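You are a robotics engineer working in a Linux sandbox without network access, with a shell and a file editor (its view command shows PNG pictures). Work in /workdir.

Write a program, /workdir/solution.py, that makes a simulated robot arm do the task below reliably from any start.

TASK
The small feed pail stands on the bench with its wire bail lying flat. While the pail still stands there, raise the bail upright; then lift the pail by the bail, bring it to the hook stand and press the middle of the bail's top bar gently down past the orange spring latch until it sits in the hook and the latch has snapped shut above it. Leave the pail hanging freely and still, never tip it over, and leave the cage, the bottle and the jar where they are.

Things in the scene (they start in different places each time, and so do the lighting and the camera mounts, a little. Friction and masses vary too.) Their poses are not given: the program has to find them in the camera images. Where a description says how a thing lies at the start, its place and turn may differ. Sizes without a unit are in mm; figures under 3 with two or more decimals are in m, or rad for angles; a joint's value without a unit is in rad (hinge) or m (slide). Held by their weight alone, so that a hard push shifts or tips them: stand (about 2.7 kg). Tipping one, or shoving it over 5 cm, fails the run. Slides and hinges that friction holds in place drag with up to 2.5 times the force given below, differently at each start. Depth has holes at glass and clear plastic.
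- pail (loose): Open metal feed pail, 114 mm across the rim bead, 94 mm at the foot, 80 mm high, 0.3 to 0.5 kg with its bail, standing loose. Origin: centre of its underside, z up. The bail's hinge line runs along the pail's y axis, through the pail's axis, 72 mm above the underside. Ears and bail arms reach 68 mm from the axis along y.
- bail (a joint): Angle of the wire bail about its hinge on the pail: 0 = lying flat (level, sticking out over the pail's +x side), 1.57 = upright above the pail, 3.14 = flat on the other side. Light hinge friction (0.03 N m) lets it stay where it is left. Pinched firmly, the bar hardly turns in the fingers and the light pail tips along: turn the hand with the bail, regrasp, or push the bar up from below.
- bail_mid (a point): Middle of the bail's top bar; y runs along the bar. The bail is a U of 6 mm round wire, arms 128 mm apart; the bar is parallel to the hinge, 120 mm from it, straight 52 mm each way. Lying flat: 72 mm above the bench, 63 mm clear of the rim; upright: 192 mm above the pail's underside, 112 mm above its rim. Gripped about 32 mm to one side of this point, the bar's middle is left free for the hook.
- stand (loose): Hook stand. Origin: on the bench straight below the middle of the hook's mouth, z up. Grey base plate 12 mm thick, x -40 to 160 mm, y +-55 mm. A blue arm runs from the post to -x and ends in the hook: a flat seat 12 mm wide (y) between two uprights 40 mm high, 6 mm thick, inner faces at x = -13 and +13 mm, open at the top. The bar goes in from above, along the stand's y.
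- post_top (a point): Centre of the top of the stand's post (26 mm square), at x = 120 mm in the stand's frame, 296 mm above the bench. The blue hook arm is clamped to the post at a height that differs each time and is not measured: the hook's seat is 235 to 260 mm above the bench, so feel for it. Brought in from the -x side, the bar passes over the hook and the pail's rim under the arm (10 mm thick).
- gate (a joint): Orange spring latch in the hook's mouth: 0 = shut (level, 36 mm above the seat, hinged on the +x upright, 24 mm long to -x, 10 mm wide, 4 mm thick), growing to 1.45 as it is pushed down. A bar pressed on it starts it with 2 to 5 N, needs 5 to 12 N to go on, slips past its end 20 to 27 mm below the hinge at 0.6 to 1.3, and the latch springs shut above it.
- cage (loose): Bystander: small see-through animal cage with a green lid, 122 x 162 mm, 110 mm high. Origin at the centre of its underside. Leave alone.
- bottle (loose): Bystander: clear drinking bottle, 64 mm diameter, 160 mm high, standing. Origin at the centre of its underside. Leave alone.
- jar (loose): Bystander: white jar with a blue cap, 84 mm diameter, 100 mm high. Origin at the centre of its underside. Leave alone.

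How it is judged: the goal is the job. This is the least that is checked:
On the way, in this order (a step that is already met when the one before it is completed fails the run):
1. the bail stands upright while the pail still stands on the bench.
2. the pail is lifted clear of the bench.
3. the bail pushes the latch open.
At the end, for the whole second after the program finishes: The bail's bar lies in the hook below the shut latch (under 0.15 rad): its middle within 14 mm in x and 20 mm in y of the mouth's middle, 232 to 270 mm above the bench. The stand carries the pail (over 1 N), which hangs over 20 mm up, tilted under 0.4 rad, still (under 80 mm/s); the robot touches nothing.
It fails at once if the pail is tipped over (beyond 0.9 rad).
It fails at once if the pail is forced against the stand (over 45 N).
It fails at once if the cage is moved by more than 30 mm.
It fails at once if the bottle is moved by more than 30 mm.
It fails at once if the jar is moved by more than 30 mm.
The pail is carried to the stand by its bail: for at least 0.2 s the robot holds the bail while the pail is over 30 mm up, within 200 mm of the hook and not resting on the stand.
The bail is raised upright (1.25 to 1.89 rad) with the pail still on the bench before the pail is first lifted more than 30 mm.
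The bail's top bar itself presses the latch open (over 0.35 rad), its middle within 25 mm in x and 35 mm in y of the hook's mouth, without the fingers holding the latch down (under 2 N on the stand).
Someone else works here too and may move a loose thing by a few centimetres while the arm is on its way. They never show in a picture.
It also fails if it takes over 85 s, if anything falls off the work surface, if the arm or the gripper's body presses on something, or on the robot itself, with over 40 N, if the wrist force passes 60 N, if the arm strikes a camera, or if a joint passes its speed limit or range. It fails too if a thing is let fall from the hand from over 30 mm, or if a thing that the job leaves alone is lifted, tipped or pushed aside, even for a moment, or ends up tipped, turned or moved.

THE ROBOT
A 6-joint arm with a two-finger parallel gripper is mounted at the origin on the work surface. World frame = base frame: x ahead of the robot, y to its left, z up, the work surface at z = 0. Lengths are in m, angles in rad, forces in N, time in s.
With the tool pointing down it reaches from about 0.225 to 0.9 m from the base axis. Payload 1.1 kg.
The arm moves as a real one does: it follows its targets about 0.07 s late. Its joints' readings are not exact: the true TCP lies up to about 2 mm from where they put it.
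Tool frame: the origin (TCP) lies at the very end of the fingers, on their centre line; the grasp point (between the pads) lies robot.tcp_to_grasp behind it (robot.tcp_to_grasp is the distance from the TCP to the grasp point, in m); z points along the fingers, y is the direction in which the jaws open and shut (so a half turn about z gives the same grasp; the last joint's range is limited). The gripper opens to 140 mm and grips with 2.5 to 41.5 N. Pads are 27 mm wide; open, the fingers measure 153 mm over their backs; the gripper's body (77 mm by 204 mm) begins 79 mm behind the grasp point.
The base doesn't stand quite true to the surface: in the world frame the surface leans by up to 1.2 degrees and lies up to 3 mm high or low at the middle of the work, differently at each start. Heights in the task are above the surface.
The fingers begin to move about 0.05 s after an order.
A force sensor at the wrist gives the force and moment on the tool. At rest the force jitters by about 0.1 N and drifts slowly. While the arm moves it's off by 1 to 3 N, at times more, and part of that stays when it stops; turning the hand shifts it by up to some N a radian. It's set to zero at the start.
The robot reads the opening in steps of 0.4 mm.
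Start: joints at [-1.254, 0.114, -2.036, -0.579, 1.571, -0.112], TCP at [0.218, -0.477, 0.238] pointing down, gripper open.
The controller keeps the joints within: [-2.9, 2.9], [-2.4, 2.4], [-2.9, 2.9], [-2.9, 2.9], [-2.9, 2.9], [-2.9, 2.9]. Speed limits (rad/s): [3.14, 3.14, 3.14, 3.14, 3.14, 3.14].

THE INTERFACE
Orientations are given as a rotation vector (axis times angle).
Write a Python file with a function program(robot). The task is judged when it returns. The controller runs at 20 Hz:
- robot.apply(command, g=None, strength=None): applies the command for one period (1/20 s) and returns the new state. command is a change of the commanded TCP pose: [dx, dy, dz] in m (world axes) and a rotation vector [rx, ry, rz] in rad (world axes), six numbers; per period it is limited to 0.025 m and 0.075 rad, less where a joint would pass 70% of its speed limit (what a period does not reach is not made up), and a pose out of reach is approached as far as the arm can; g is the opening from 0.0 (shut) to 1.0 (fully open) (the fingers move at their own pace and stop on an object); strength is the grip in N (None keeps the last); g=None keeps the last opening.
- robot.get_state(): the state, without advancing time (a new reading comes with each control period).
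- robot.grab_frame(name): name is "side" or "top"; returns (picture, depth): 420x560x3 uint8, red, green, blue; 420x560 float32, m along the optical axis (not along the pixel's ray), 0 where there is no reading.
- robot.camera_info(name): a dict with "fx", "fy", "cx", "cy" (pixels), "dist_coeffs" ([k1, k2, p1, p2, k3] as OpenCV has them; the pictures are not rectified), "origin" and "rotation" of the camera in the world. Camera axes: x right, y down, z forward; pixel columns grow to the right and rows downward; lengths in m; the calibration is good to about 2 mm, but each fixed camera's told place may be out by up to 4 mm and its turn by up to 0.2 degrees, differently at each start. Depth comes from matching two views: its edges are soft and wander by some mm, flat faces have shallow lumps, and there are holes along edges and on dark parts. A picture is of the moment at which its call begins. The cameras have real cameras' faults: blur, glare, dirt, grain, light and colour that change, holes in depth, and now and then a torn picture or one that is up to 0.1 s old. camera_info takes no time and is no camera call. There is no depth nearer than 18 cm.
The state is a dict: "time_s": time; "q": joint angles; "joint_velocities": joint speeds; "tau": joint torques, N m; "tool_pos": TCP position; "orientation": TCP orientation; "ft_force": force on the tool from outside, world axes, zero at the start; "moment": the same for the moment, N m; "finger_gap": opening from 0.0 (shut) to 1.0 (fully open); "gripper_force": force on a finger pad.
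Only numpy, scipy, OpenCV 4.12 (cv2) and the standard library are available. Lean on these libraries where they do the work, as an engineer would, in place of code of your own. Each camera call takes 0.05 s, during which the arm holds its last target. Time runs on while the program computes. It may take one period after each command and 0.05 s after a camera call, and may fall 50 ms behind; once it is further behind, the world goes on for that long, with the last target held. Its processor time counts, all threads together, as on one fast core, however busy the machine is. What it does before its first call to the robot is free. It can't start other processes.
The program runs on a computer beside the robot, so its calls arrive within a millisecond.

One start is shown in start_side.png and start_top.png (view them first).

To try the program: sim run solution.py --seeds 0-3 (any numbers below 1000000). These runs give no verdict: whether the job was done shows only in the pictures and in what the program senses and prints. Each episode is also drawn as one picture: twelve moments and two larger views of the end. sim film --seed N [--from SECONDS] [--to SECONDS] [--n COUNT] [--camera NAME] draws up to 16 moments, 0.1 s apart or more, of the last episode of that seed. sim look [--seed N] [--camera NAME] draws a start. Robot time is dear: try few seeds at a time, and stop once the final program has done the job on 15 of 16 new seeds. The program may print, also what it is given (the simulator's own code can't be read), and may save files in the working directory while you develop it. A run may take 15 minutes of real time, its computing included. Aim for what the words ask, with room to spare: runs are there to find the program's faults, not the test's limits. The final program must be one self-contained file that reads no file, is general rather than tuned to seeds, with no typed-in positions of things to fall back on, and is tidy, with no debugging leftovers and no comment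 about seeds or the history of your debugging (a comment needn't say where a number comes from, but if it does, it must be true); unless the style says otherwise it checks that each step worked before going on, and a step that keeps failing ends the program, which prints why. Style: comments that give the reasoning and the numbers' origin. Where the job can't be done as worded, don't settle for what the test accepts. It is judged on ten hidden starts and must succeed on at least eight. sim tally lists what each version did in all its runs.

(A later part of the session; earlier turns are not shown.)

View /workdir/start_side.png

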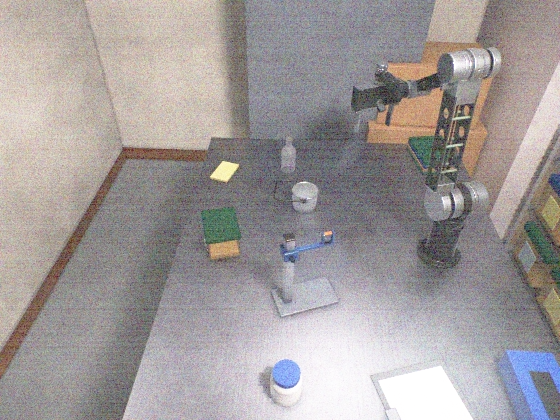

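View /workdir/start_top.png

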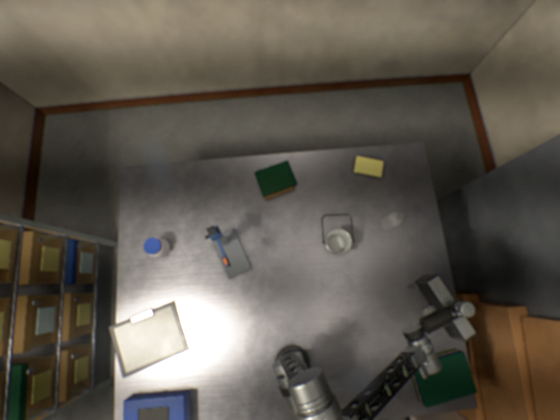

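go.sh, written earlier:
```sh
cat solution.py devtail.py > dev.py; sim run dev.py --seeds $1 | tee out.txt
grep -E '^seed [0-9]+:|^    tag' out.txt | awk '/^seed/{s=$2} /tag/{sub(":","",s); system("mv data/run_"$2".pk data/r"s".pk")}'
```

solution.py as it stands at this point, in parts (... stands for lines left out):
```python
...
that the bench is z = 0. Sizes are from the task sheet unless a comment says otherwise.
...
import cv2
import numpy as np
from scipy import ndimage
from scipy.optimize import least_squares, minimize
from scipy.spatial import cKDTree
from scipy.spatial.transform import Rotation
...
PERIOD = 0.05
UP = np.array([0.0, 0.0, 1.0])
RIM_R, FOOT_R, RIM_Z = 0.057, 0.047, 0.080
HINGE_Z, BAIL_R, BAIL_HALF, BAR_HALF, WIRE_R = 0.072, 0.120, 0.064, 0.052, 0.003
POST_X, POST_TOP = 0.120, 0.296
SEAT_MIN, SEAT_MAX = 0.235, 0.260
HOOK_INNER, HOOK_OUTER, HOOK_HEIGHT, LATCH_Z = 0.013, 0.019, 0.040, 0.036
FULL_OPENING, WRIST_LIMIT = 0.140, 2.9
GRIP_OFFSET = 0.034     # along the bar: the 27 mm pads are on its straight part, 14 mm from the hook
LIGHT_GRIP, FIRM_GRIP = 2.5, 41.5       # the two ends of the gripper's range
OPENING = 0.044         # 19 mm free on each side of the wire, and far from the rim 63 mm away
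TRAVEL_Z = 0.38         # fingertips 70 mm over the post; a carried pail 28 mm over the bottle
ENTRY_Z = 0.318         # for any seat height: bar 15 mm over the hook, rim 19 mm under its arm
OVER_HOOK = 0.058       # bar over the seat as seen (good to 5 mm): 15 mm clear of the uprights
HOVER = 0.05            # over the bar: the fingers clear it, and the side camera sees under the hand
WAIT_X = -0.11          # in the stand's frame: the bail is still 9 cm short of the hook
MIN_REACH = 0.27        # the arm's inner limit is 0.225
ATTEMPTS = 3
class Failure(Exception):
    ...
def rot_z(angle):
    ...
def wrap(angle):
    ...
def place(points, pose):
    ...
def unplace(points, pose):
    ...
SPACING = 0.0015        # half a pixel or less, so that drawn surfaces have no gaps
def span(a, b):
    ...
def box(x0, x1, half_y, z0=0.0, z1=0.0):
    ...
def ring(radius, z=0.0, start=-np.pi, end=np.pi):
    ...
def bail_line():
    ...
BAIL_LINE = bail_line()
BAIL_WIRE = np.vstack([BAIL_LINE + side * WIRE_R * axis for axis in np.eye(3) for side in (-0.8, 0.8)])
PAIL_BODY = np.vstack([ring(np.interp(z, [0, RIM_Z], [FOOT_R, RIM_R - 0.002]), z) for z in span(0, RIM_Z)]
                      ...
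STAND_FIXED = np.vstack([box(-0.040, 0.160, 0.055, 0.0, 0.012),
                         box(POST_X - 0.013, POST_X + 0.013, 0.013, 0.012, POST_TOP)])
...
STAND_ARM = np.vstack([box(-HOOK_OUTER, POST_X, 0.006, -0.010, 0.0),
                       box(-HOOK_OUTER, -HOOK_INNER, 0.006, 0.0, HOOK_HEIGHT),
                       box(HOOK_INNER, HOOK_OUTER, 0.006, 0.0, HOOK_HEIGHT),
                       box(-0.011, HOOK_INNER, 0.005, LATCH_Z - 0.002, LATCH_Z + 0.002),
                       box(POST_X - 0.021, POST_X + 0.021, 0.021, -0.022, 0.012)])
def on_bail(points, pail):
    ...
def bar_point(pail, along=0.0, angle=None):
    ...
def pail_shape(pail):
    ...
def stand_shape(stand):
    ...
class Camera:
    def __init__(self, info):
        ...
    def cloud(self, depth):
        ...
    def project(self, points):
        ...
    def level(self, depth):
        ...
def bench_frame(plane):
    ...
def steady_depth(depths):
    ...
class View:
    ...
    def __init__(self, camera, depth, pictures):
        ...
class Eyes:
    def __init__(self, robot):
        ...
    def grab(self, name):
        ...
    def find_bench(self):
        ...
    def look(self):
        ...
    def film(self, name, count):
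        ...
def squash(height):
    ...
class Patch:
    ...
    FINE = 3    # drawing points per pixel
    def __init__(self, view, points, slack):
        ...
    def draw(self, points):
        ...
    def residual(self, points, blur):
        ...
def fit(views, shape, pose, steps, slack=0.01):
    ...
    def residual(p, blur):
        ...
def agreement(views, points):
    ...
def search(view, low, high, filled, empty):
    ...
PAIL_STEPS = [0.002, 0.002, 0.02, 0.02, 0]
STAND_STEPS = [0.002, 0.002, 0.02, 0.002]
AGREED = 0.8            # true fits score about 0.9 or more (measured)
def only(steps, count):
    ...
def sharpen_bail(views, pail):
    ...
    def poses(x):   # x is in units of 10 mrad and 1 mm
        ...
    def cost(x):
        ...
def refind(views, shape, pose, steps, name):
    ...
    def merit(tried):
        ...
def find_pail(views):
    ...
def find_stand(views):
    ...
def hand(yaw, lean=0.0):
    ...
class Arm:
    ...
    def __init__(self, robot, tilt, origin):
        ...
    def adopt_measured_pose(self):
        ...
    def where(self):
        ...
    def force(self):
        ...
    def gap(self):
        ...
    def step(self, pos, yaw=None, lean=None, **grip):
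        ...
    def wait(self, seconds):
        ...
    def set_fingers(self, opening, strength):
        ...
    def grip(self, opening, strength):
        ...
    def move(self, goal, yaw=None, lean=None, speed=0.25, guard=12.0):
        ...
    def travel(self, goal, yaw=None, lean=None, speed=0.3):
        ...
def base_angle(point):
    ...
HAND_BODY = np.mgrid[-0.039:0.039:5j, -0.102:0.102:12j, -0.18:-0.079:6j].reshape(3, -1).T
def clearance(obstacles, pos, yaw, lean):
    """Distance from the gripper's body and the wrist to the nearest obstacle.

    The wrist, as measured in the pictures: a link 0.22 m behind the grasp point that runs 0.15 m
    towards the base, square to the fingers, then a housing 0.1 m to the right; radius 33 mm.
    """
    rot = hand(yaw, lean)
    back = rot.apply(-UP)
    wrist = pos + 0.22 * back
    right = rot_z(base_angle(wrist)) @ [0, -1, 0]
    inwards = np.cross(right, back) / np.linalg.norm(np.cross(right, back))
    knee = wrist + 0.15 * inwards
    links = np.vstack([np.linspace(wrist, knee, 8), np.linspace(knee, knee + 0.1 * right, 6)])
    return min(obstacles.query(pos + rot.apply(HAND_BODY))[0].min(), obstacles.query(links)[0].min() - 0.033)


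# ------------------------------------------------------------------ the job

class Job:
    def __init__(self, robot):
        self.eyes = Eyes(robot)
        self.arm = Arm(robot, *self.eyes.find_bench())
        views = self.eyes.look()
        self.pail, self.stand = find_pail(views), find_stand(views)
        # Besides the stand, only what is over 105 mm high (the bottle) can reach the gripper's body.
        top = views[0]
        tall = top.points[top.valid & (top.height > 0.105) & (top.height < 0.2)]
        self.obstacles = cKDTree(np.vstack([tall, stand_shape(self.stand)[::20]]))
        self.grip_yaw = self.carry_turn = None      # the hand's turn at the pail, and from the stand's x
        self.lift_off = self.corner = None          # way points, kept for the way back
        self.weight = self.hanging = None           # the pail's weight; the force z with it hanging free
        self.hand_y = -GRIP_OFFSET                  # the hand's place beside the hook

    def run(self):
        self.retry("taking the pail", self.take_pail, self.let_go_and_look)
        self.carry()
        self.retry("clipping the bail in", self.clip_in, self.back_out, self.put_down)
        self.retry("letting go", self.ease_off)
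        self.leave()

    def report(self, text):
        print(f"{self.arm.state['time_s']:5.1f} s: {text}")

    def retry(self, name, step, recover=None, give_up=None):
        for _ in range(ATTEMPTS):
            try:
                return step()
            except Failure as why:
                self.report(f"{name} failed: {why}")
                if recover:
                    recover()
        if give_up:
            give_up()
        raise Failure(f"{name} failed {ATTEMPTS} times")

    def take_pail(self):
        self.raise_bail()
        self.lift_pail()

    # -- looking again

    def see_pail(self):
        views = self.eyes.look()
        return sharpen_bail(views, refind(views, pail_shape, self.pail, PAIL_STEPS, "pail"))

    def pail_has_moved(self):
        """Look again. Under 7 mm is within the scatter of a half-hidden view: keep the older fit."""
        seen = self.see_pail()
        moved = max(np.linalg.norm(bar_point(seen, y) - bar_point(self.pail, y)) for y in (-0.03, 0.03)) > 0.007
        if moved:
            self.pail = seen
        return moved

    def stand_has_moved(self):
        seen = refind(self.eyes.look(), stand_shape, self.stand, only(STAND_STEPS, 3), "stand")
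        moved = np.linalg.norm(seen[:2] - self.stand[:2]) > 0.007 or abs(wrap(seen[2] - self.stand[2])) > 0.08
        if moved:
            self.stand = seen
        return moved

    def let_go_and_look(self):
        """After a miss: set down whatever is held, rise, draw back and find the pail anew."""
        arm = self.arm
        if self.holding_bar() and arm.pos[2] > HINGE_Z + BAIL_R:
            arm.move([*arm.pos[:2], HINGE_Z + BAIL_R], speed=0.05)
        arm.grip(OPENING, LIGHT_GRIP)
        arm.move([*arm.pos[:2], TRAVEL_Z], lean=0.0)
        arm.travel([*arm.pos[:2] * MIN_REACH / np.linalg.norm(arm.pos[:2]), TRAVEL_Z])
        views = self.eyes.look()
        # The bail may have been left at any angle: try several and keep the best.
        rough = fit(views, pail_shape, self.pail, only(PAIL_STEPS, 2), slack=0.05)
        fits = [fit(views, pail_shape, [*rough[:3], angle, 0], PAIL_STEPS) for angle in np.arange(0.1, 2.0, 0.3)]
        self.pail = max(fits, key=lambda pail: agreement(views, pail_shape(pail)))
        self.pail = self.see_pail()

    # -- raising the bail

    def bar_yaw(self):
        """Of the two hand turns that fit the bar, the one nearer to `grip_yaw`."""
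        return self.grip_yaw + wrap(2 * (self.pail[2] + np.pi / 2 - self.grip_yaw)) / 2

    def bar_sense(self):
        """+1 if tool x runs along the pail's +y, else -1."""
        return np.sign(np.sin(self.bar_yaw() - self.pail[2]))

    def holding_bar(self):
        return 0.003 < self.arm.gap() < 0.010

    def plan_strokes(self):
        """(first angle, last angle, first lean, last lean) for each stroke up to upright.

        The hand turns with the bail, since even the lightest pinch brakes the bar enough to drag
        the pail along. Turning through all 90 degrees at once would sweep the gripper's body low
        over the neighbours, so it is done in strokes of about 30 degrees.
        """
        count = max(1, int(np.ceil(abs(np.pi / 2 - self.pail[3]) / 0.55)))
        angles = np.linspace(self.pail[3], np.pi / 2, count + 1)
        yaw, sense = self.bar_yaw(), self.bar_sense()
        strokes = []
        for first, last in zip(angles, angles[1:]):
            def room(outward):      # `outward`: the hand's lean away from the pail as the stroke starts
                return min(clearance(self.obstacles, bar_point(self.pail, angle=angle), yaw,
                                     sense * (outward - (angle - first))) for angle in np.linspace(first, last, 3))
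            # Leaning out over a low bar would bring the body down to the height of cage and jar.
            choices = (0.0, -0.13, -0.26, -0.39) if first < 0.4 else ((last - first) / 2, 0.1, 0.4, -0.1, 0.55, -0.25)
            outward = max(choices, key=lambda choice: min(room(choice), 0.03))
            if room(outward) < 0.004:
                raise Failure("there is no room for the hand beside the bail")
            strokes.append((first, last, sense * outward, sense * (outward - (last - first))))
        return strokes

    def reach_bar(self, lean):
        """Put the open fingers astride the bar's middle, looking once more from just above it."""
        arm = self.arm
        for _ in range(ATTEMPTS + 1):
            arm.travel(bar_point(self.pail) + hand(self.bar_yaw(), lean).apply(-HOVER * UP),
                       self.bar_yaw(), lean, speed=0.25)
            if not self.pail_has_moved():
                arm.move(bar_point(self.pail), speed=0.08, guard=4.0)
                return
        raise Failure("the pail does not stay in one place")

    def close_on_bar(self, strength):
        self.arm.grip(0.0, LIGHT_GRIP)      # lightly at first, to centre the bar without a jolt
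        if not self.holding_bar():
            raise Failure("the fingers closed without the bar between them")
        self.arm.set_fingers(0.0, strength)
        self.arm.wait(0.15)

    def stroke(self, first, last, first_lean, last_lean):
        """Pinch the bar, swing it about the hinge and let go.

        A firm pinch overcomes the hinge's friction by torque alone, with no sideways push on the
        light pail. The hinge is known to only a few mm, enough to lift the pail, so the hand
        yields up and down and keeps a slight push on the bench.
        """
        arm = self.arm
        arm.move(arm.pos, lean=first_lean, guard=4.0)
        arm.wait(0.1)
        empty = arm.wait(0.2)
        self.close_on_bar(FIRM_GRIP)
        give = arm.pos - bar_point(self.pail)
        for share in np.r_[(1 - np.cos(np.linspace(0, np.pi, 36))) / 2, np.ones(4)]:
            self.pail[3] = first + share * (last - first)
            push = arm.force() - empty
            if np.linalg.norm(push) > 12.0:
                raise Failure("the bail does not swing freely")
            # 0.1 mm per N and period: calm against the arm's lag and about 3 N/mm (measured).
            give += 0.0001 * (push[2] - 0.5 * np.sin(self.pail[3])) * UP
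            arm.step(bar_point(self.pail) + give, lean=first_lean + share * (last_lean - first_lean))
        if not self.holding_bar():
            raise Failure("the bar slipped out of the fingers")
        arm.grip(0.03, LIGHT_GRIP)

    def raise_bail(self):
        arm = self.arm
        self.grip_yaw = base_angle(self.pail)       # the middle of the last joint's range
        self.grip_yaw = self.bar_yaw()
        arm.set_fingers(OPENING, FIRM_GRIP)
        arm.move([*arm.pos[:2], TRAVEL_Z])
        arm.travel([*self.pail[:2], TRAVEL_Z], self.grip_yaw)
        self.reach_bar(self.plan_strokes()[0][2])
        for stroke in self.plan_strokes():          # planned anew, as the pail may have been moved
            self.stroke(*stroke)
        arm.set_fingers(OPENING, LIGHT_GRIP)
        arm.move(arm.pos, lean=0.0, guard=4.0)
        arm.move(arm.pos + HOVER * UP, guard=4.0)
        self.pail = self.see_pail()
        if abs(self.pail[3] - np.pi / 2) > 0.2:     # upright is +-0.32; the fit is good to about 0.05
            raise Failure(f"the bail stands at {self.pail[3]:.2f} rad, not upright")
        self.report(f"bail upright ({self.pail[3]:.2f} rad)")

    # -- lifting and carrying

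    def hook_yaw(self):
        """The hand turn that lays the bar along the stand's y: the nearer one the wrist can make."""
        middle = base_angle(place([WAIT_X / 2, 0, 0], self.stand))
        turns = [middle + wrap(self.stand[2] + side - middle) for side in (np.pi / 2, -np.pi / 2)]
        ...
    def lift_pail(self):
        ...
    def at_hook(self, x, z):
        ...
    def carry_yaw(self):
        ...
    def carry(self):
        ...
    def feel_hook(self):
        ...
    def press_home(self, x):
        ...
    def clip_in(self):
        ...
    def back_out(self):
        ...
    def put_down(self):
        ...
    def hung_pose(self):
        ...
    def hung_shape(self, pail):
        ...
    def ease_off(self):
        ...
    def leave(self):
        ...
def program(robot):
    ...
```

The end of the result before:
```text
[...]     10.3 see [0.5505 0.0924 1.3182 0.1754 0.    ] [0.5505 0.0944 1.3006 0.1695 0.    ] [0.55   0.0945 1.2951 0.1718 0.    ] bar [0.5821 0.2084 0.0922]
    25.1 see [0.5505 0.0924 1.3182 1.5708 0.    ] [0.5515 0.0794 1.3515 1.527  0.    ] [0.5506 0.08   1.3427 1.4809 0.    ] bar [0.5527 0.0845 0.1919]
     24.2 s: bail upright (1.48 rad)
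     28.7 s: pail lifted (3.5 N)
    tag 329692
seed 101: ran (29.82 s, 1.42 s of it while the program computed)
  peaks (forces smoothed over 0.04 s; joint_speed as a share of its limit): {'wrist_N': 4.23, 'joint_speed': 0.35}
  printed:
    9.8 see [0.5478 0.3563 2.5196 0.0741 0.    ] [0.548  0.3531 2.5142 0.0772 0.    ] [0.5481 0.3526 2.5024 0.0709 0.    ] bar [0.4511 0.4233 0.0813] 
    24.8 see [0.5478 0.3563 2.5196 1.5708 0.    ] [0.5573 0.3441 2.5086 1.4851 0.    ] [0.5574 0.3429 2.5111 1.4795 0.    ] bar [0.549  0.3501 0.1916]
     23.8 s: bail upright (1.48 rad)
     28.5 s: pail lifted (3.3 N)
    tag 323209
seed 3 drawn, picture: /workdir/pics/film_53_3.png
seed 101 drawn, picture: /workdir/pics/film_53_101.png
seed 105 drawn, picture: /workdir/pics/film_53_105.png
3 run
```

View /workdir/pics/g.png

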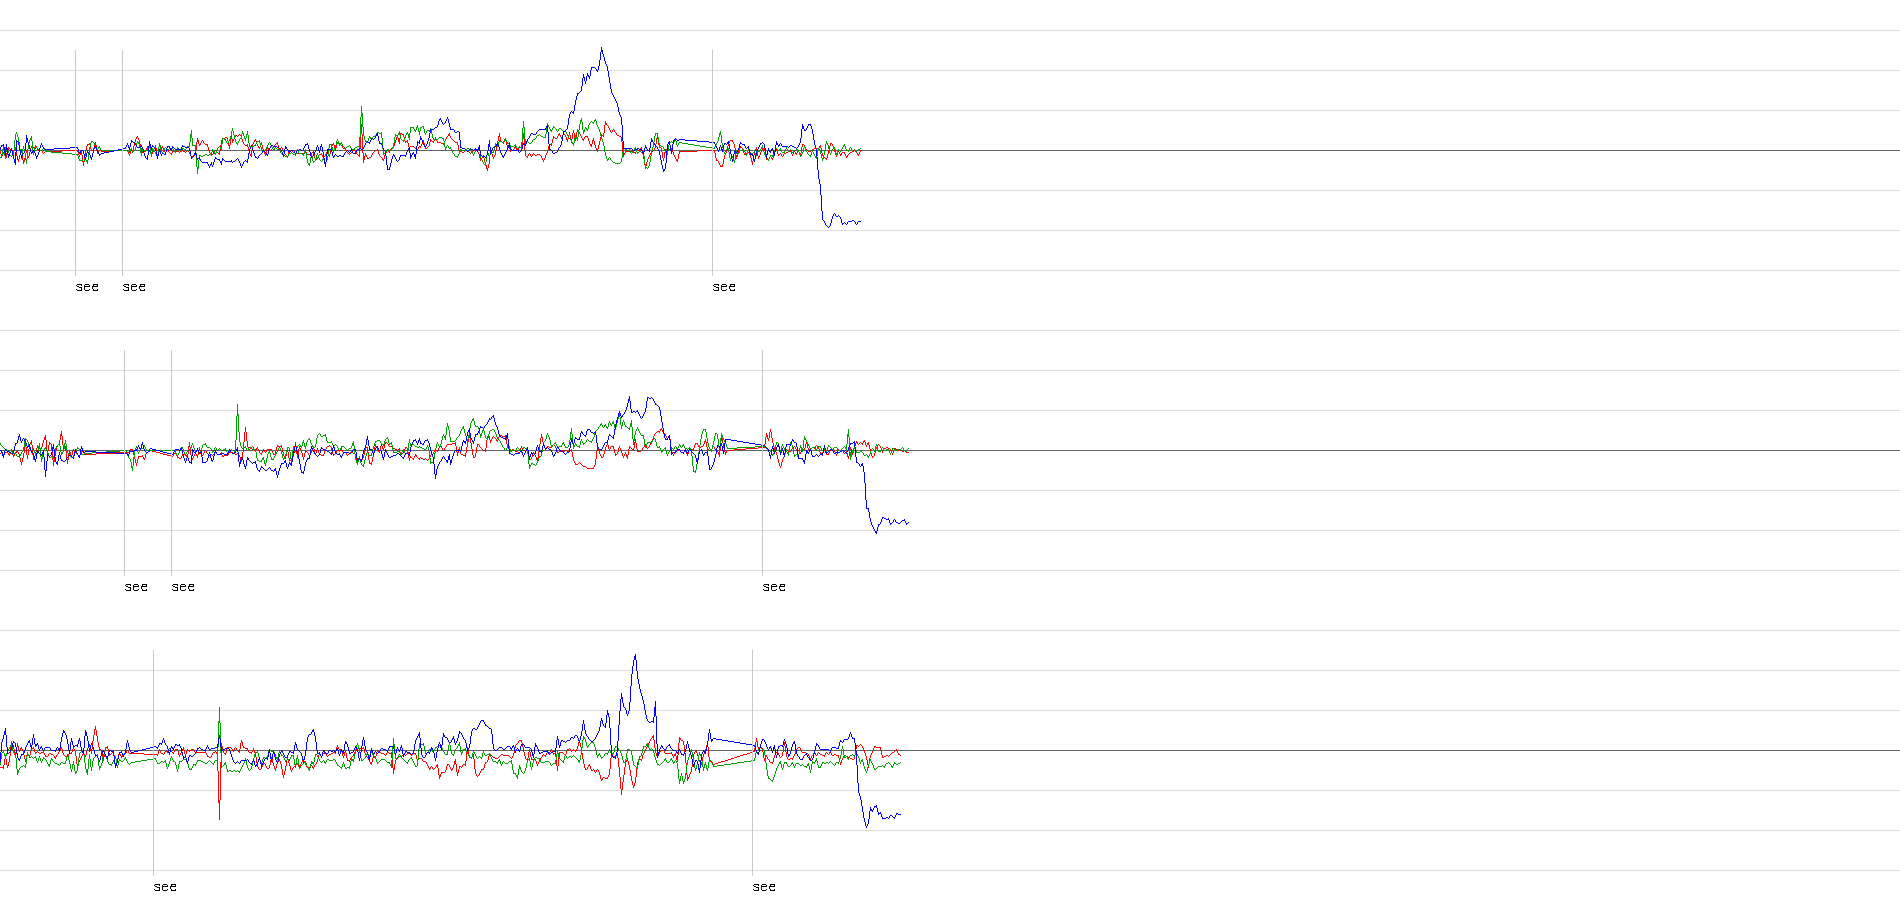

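```bash
cd /workdir; python3 - <<'E'
s=open('solution.py').read()
def rep(a,b):
    global s
    assert s.count(a)==1,a
    s=s.replace(a,b)
rep("by torque alone, with no sideways push on the\n        light pail.","mostly by torque, with little sideways push on\n        the light pail.")
rep("The hinge is known to only a few mm, enough to lift the pail, so the hand\n        yields up and down and keeps a slight push on the bench.","The hinge is known to only a few mm, enough to lift the pail, so the\n        hand yields up and down and keeps a slight push on the bench.")
rep('''            def room(outward): ''','''            # The bail lags the hand by up to a tenth of its turn (measured), so turn a bit further.
            turn = 1.07 * (last - first)

            def room(outward): ''')
rep('''                return min(clearance(self.obstacles, bar_point(self.pail, angle=angle), yaw,
                                     sense * (outward - (angle - first))) for angle in np.linspace(first, last, 3))
''','''                return min(clearance(self.obstacles, bar_point(self.pail, angle=first + share * (last - first)),
                                     yaw, sense * (outward - share * turn)) for share in (0, 0.5, 1))

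''')
rep("((last - first) / 2, 0.1,","(turn / 2, 0.1,")
rep("sense * (outward - (last - first))))","sense * (outward - turn)))")
a=s.index("        self.reach_bar(self.plan_strokes()");b=s.index("    # -- lifting and carrying")
s=s[:a]+'''        # Upright means +-0.32 rad and the fit is good to about 0.05. Within 0.15 the pail will also
        # hang level; if the bail is further off, a second round puts it right.
        for _ in range(2):
            self.reach_bar(self.plan_strokes()[0][2])
            for stroke in self.plan_strokes():      # planned anew, as the pail may have been moved
                self.stroke(*stroke)
            arm.set_fingers(OPENING, LIGHT_GRIP)
            arm.move(arm.pos, lean=0.0, guard=4.0)
            arm.move(arm.pos + HOVER * UP, guard=4.0)
            self.pail = self.see_pail()
            self.report(f"bail raised to {self.pail[3]:.2f} rad")
            if abs(self.pail[3] - np.pi / 2) < 0.15:
                return
        raise Failure("the bail is not upright")

'''+s[b:]
open('solution.py','w').write(s)
E
awk 'length>120' solution.py; cat faultD.py >> devtail.py; bash go.sh 105,6 | cut -c1-150; cp devtail0.py devtail.py
```

```text
seed 105: ran (29.1 s, 2.3 s of it while the program computed)
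  peaks (forces smoothed over 0.04 s; joint_speed as a share of its limit): {'wrist_N': 3.79, 'joint_speed': 0.35}; upsets: ['pail was moved 29 mm at 
  printed:
    7.9 see [ 0.4872 -0.2322  0.8105  0.0789  0.    ] [ 0.508  -0.2105  0.8465  0.1704  0.    ] [ 0.5082 -0.2152  0.8538  0.1188  0.    ] bar [ 0.5864
    9.0 see [ 0.5082 -0.2152  0.8538  0.1188  0.    ] [ 0.5086 -0.2098  0.8208  0.1676  0.    ] [ 0.5093 -0.2117  0.8465  0.145   0.    ] bar [ 0.5893
    24.1 see [ 0.5082 -0.2152  0.8538  1.5708  0.    ] [ 0.5038 -0.2232  0.8181  1.5024  0.    ] [ 0.5008 -0.2256  0.8483  1.4739  0.    ] bar [ 0.509
     23.1 s: bail raised to 1.47 rad
     27.8 s: pail lifted (3.6 N)
    tag 348967
seed 6: ran (27.25 s, 1.1 s of it while the program computed)
  peaks (forces smoothed over 0.04 s; joint_speed as a share of its limit): {'wrist_N': 4.03, 'joint_speed': 0.41}
  printed:
    7.6 see [ 0.5166 -0.1862 -1.4161  0.0386  0.    ] [ 0.5192 -0.1891 -1.4752  0.0049  0.    ] [ 0.5191 -0.1899 -1.4227  0.0188  0.    ] bar [ 0.5307
    22.3 see [ 0.5166 -0.1862 -1.4161  1.5708  0.    ] [ 0.5184 -0.187  -1.3788  1.5518  0.    ] [ 0.5186 -0.1866 -1.4098  1.5463  0.    ] bar [ 0.518
     21.8 s: bail raised to 1.55 rad
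     25.9 s: pail lifted (3.7 N)
    tag 388706
seed 6 drawn, picture: /workdir/pics/film_55_6.png
seed 105 drawn, picture: /workdir/pics/film_55_105.png
2 run
```

```bash
cd /workdir; md5sum solution.py; sim run solution.py --seeds 200-207 | tee f1.txt
```

```text
c8a1440edd777cf804a03d52f561648d  solution.py
seed 200: ran (54.48 s, 2.52 s of it while the program computed)
  peaks (forces smoothed over 0.04 s; joint_speed as a share of its limit): {'wrist_N': 7.19, 'joint_speed': 0.33}
  printed:
     22.5 s: bail raised to 1.59 rad
     27.2 s: pail lifted (4.5 N)
     38.5 s: felt the hook -0 mm from where it was seen
     45.1 s: latch passed with 8 N; bar seated 39 mm after first touch, 259 mm above the bench
     48.6 s: let go; the pail swings by 1.1 mm
     52.7 s: done: the pail hangs 55 mm up, 4 mm from its expected place
seed 201: ran (54.72 s, 2.37 s of it while the program computed)
  peaks (forces smoothed over 0.04 s; joint_speed as a share of its limit): {'wrist_N': 7.18, 'joint_speed': 0.48}
  printed:
     22.6 s: bail raised to 1.61 rad
     26.9 s: pail lifted (3.8 N)
     37.9 s: felt the hook -4 mm from where it was seen
     45.2 s: latch passed with 8 N; bar seated 39 mm after first touch, 241 mm above the bench
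     48.7 s: let go; the pail swings by 0.8 mm
     52.9 s: done: the pail hangs 44 mm up, 5 mm from its expected place
seed 202: ran (55.35 s, 2.3 s of it while the program computed)
  peaks (forces smoothed over 0.04 s; joint_speed as a share of its limit): {'wrist_N': 7.08, 'joint_speed': 0.62}
  printed:
     22.2 s: bail raised to 1.60 rad
     26.4 s: pail lifted (3.7 N)
     38.2 s: felt the hook -3 mm from where it was seen
     45.8 s: latch passed with 8 N; bar seated 39 mm after first touch, 255 mm above the bench
     49.3 s: let go; the pail swings by 0.6 mm
     53.5 s: done: the pail hangs 62 mm up, 5 mm from its expected place
seed 203: ran (56.53 s, 2.83 s of it while the program computed)
  peaks (forces smoothed over 0.04 s; joint_speed as a share of its limit): {'wrist_N': 7.36, 'joint_speed': 0.4}; upsets: ['pail was moved 23 mm at 5.1 s']
  printed:
     22.0 s: bail raised to 1.47 rad
     26.8 s: pail lifted (4.1 N)
     38.9 s: felt the hook +3 mm from where it was seen
     47.0 s: latch passed with 8 N; bar seated 39 mm after first touch, 255 mm above the bench
     50.5 s: let go; the pail swings by 0.6 mm
     54.7 s: done: the pail hangs 68 mm up, 4 mm from its expected place
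seed 204: ran (54.36 s, 2.31 s of it while the program computed)
  peaks (forces smoothed over 0.04 s; joint_speed as a share of its limit): {'wrist_N': 7.29, 'joint_speed': 0.46}
  printed:
     22.1 s: bail raised to 1.60 rad
     26.3 s: pail lifted (4.1 N)
     37.6 s: felt the hook -0 mm from where it was seen
     44.9 s: latch passed with 8 N; bar seated 39 mm after first touch, 255 mm above the bench
     48.4 s: let go; the pail swings by 0.7 mm
     52.5 s: done: the pail hangs 57 mm up, 6 mm from its expected place
seed 205: ran (58.68 s, 3.38 s of it while the program computed)
  peaks (forces smoothed over 0.04 s; joint_speed as a share of its limit): {'wrist_N': 7.31, 'joint_speed': 0.36}; upsets: ['pail was moved 21 mm at 5.3 s']
  printed:
     24.5 s: bail raised to 1.59 rad
     29.0 s: pail lifted (3.6 N)
     41.9 s: felt the hook +1 mm from where it was seen
     49.2 s: latch passed with 8 N; bar seated 39 mm after first touch, 249 mm above the bench
     52.7 s: let go; the pail swings by 0.8 mm
     56.9 s: done: the pail hangs 53 mm up, 4 mm from its expected place
seed 206: ran (55.88 s, 3.13 s of it while the program computed)
  peaks (forces smoothed over 0.04 s; joint_speed as a share of its limit): {'wrist_N': 7.19, 'joint_speed': 0.65}; upsets: ['pail was moved 22 mm at 6.8 s']
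  printed:
     23.5 s: bail raised to 1.55 rad
     27.7 s: pail lifted (3.4 N)
     38.9 s: felt the hook +1 mm from where it was seen
     46.4 s: latch passed with 8 N; bar seated 38 mm after first touch, 245 mm above the bench
     49.9 s: let go; the pail swings by 0.8 mm
     54.1 s: done: the pail hangs 52 mm up, 4 mm from its expected place
seed 207: ran (56.19 s, 2.94 s of it while the program computed)
  peaks (forces smoothed over 0.04 s; joint_speed as a share of its limit): {'wrist_N': 7.54, 'joint_speed': 0.36}; upsets: ['pail was moved 16 mm at 5.2 s']
  printed:
     22.6 s: bail raised to 1.54 rad
     26.9 s: pail lifted (3.7 N)
     39.2 s: felt the hook -2 mm from where it was seen
     46.8 s: latch passed with 8 N; bar seated 39 mm after first touch, 250 mm above the bench
     50.2 s: let go; the pail swings by 0.9 mm
     54.4 s: done: the pail hangs 56 mm up, 4 mm from its expected place
seed 200 drawn, picture: /workdir/pics/film_63_200.png
seed 201 drawn, picture: /workdir/pics/film_63_201.png
seed 202 drawn, picture: /workdir/pics/film_63_202.png
seed 203 drawn, picture: /workdir/pics/film_63_203.png
seed 204 drawn, picture: /workdir/pics/film_63_204.png
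seed 205 drawn, picture: /workdir/pics/film_63_205.png
seed 206 drawn, picture: /workdir/pics/film_63_206.png
seed 207 drawn, picture: /workdir/pics/film_63_207.png
8 run
```

```bash
cd /workdir; sim run solution.py --seeds 208-215 | tee f2.txt | grep -v drawn; python3 - <<'E'
import cv2,glob,numpy as np
T=[];U=[]
for s in range(200,216):
    im=cv2.imread(sorted(glob.glob('pics/film_*_%d.png'%s))[-1]);c=cv2.resize(im[675+110:675+400,600+170:600+440],None,fx=1.7,fy=1.7,interpolation=cv2.INTER_CUBIC);cv2.putText(c,str(s),(5,25),0,.8,(0,0,255),2);T.append(c)
cv2.imwrite('pics/ends.png',np.vstack([np.hstack(T[i:i+4]) for i in range(0,16,4)]))
E
sim tally solution.py | tail -8
```

View /workdir/pics/ends.png

```text
seed 208: ran (52.98 s, 1.88 s of it while the program computed)
  peaks (forces smoothed over 0.04 s; joint_speed as a share of its limit): {'wrist_N': 7.28, 'joint_speed': 0.37}
  printed:
     20.8 s: bail raised to 1.57 rad
     25.0 s: pail lifted (4.5 N)
     36.1 s: felt the hook -4 mm from where it was seen
     43.6 s: latch passed with 8 N; bar seated 39 mm after first touch, 254 mm above the bench
     47.1 s: let go; the pail swings by 0.8 mm
     51.1 s: done: the pail hangs 57 mm up, 7 mm from its expected place
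seed 209: ran (59.5 s, 2.25 s of it while the program computed)
  peaks (forces smoothed over 0.04 s; joint_speed as a share of its limit): {'wrist_N': 7.39, 'joint_speed': 0.63}
  printed:
     23.9 s: bail raised to 1.62 rad
     28.1 s: pail lifted (4.1 N)
     42.5 s: felt the hook +1 mm from where it was seen
     50.0 s: latch passed with 8 N; bar seated 39 mm after first touch, 244 mm above the bench
     53.5 s: let go; the pail swings by 1.1 mm
     57.7 s: done: the pail hangs 50 mm up, 7 mm from its expected place
seed 210: ran (57.65 s, 2.4 s of it while the program computed)
  peaks (forces smoothed over 0.04 s; joint_speed as a share of its limit): {'wrist_N': 7.48, 'joint_speed': 0.36}; upsets: ['pail was moved 23 mm at 7.6 s']
  printed:
     24.7 s: bail raised to 1.54 rad
     29.0 s: pail lifted (4.2 N)
     41.2 s: felt the hook -3 mm from where it was seen
     48.1 s: latch passed with 8 N; bar seated 39 mm after first touch, 243 mm above the bench
     51.6 s: let go; the pail swings by 1.1 mm
     55.9 s: done: the pail hangs 39 mm up, 8 mm from its expected place
seed 211: ran (58.07 s, 2.82 s of it while the program computed)
  peaks (forces smoothed over 0.04 s; joint_speed as a share of its limit): {'wrist_N': 7.26, 'joint_speed': 0.47}; upsets: ['pail was moved 22 mm at 7.1 s']
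  printed:
     24.2 s: bail raised to 1.55 rad
     28.5 s: pail lifted (3.6 N)
     41.1 s: felt the hook +3 mm from where it was seen
     48.5 s: latch passed with 8 N; bar seated 38 mm after first touch, 249 mm above the bench
     52.0 s: let go; the pail swings by 0.6 mm
     56.2 s: done: the pail hangs 56 mm up, 4 mm from its expected place
seed 212: ran (58.48 s, 2.58 s of it while the program computed)
  peaks (forces smoothed over 0.04 s; joint_speed as a share of its limit): {'wrist_N': 7.41, 'joint_speed': 0.36}
  printed:
     24.1 s: bail raised to 1.60 rad
     28.4 s: pail lifted (3.3 N)
     41.1 s: felt the hook -0 mm from where it was seen
     48.9 s: latch passed with 8 N; bar seated 39 mm after first touch, 249 mm above the bench
     52.4 s: let go; the pail swings by 1.0 mm
     56.6 s: done: the pail hangs 56 mm up, 6 mm from its expected place
seed 213: ran (58.18 s, 2.38 s of it while the program computed)
  peaks (forces smoothed over 0.04 s; joint_speed as a share of its limit): {'wrist_N': 7.31, 'joint_speed': 0.36}
  printed:
     23.7 s: bail raised to 1.56 rad
     28.0 s: pail lifted (4.6 N)
     40.5 s: felt the hook +5 mm from where it was seen
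     48.6 s: latch passed with 8 N; bar seated 38 mm after first touch, 244 mm above the bench
     52.1 s: let go; the pail swings by 1.2 mm
     56.4 s: done: the pail hangs 51 mm up, 11 mm from its expected place
seed 214: ran (57.37 s, 3.02 s of it while the program computed)
  peaks (forces smoothed over 0.04 s; joint_speed as a share of its limit): {'wrist_N': 7.63, 'joint_speed': 0.33}; upsets: ['pail was moved 24 mm at 6.5 s']
  printed:
     23.8 s: bail raised to 1.59 rad
     28.1 s: pail lifted (3.7 N)
     41.0 s: felt the hook -2 mm from where it was seen
     48.1 s: latch passed with 8 N; bar seated 39 mm after first touch, 257 mm above the bench
     51.6 s: let go; the pail swings by 0.8 mm
     55.5 s: done: the pail hangs 61 mm up, 4 mm from its expected place
seed 215: ran (54.88 s, 2.48 s of it while the program computed)
  peaks (forces smoothed over 0.04 s; joint_speed as a share of its limit): {'wrist_N': 7.22, 'joint_speed': 0.61}; upsets: ['pail was moved 25 mm at 6.3 s']
  printed:
     23.6 s: bail raised to 1.60 rad
     27.8 s: pail lifted (3.2 N)
     37.9 s: felt the hook -4 mm from where it was seen
     45.6 s: latch passed with 8 N; bar seated 39 mm after first touch, 251 mm above the bench
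     49.1 s: let go; the pail swings by 0.7 mm
     53.1 s: done: the pail hangs 57 mm up, 5 mm from its expected place
8 run
version 10, dev.py: 1 runs, on seeds 12; peak wrist force 8 N, highest fall 0 mm, largest shift of a thing to be left alone 0 mm
version 11, dev.py: 1 runs, on seeds 10; peak wrist force 5 N, highest fall 0 mm, largest shift of a thing to be left alone 0 mm
version 12, solution.py: 8 runs, on seeds 100-107; peak wrist force 7 N, highest fall 0 mm, largest shift of a thing to be left alone 0 mm
version 13, dev.py: 1 runs, on seeds 105; peak wrist force 1 N, highest fall 0 mm, largest shift of a thing to be left alone 0 mm
version 14, dev.py: 3 runs, on seeds 3,101,105; peak wrist force 5 N, highest fall 0 mm, largest shift of a thing to be left alone 0 mm
version 15, dev.py: 3 runs, on seeds 3,101,105; peak wrist force 5 N, highest fall 0 mm, largest shift of a thing to be left alone 0 mm
version 16, dev.py: 2 runs, on seeds 6,105; peak wrist force 4 N, highest fall 0 mm, largest shift of a thing to be left alone 0 mm
version 17, solution.py as it stands: 16 runs, on seeds 200-215; peak wrist force 8 N, highest fall 0 mm, largest shift of a thing to be left alone 0 mm
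```

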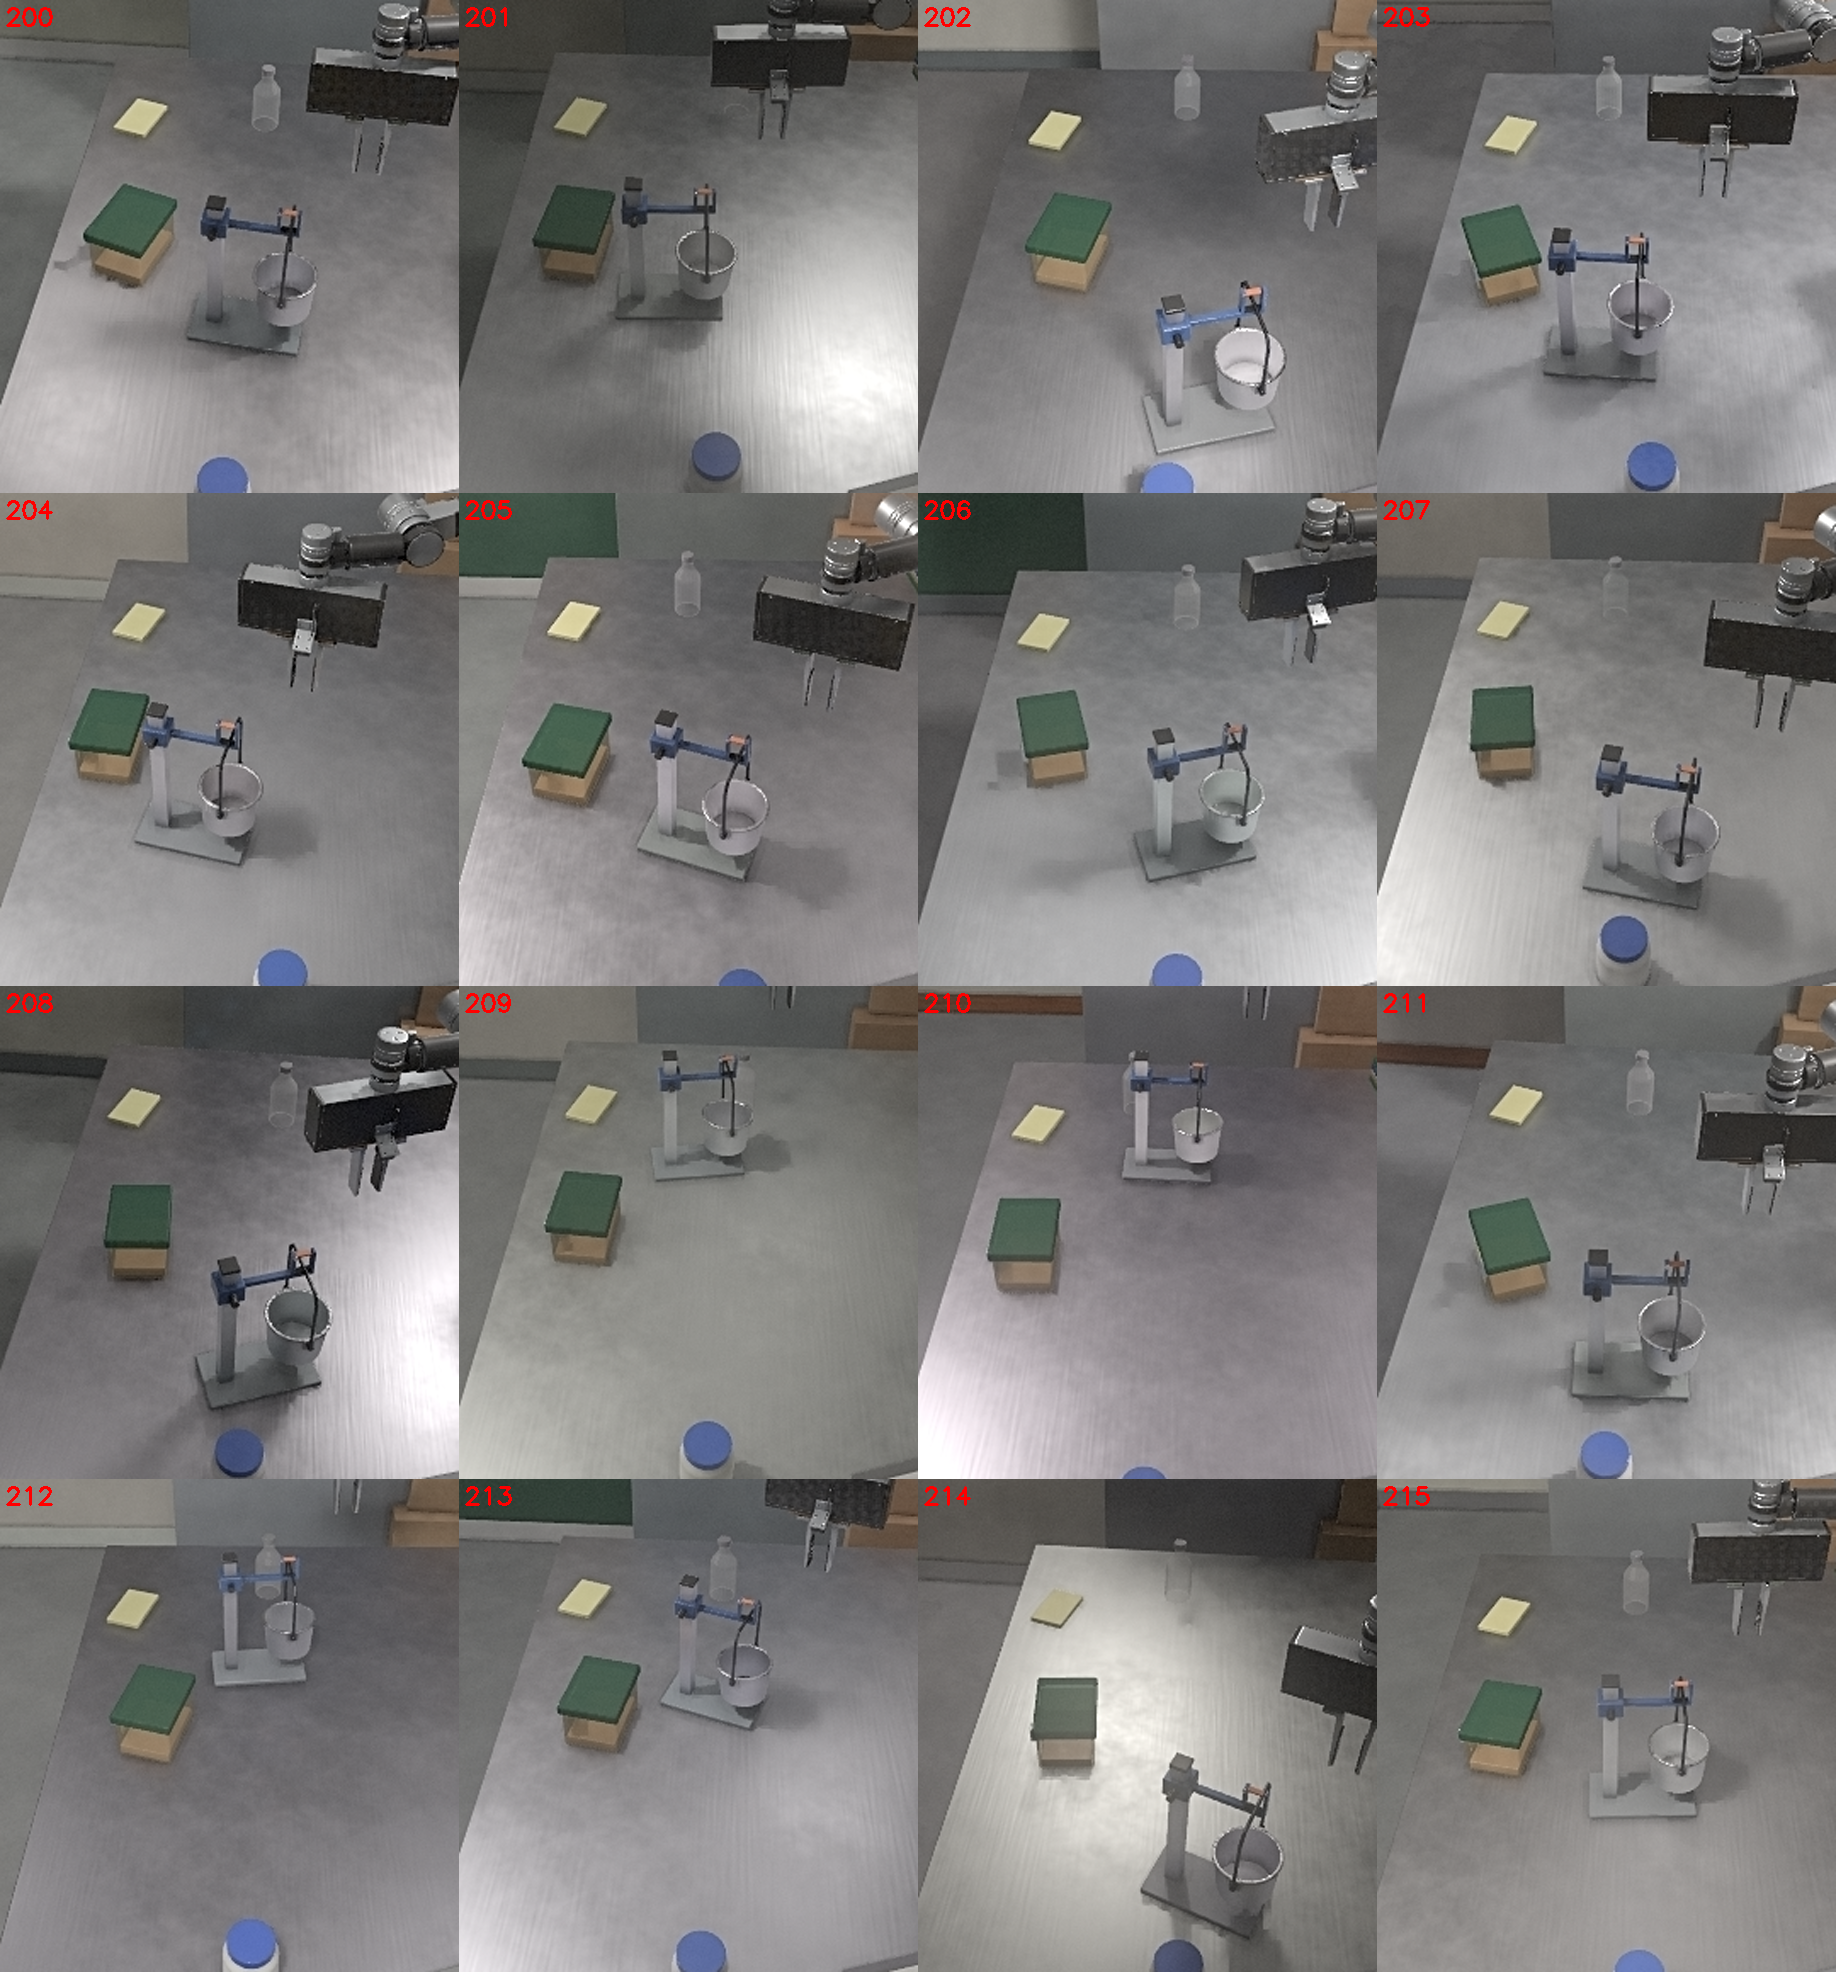

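```bash
cd /workdir; sim tally; md5sum solution.py; grep -n -i -E 'seed|debug|note\(|open\(|pickle' solution.py; grep -c upsets f1.txt f2.txt; mkdir -p dev && mv probe*.py t.py t[2-5].py v.py v2.py vis.py k.py k2.py fault*.py swing.py dev.py devtail*.py go.sh pl.py fp.py *.txt data dev/; ls
```

```text
versions 1-5: 28 runs
version 6, dev.py: 4 runs, on seeds 6,8-9,14; peak wrist force 8 N, highest fall 0 mm, largest shift of a thing to be left alone 0 mm
version 7, dev.py: 2 runs, on seeds 6,8; peak wrist force 7 N, highest fall 0 mm, largest shift of a thing to be left alone 0 mm
version 8, dev.py: 1 runs, on seeds 8; peak wrist force 7 N, highest fall 0 mm, largest shift of a thing to be left alone 0 mm
version 9, dev.py: 1 runs, on seeds 4; peak wrist force 7 N, highest fall 0 mm, largest shift of a thing to be left alone 0 mm
version 10, dev.py: 1 runs, on seeds 12; peak wrist force 8 N, highest fall 0 mm, largest shift of a thing to be left alone 0 mm
version 11, dev.py: 1 runs, on seeds 10; peak wrist force 5 N, highest fall 0 mm, largest shift of a thing to be left alone 0 mm
version 12, solution.py: 8 runs, on seeds 100-107; peak wrist force 7 N, highest fall 0 mm, largest shift of a thing to be left alone 0 mm
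version 13, dev.py: 1 runs, on seeds 105; peak wrist force 1 N, highest fall 0 mm, largest shift of a thing to be left alone 0 mm
version 14, dev.py: 3 runs, on seeds 3,101,105; peak wrist force 5 N, highest fall 0 mm, largest shift of a thing to be left alone 0 mm
version 15, dev.py: 3 runs, on seeds 3,101,105; peak wrist force 5 N, highest fall 0 mm, largest shift of a thing to be left alone 0 mm
version 16, dev.py: 2 runs, on seeds 6,105; peak wrist force 4 N, highest fall 0 mm, largest shift of a thing to be left alone 0 mm
version 17, solution.py as it stands: 16 runs, on seeds 200-215; peak wrist force 8 N, highest fall 0 mm, largest shift of a thing to be left alone 0 mm
c8a1440edd777cf804a03d52f561648d  solution.py
f1.txt:4
f2.txt:4
dev
pics
solution.py
start_side.png
start_top.png
```

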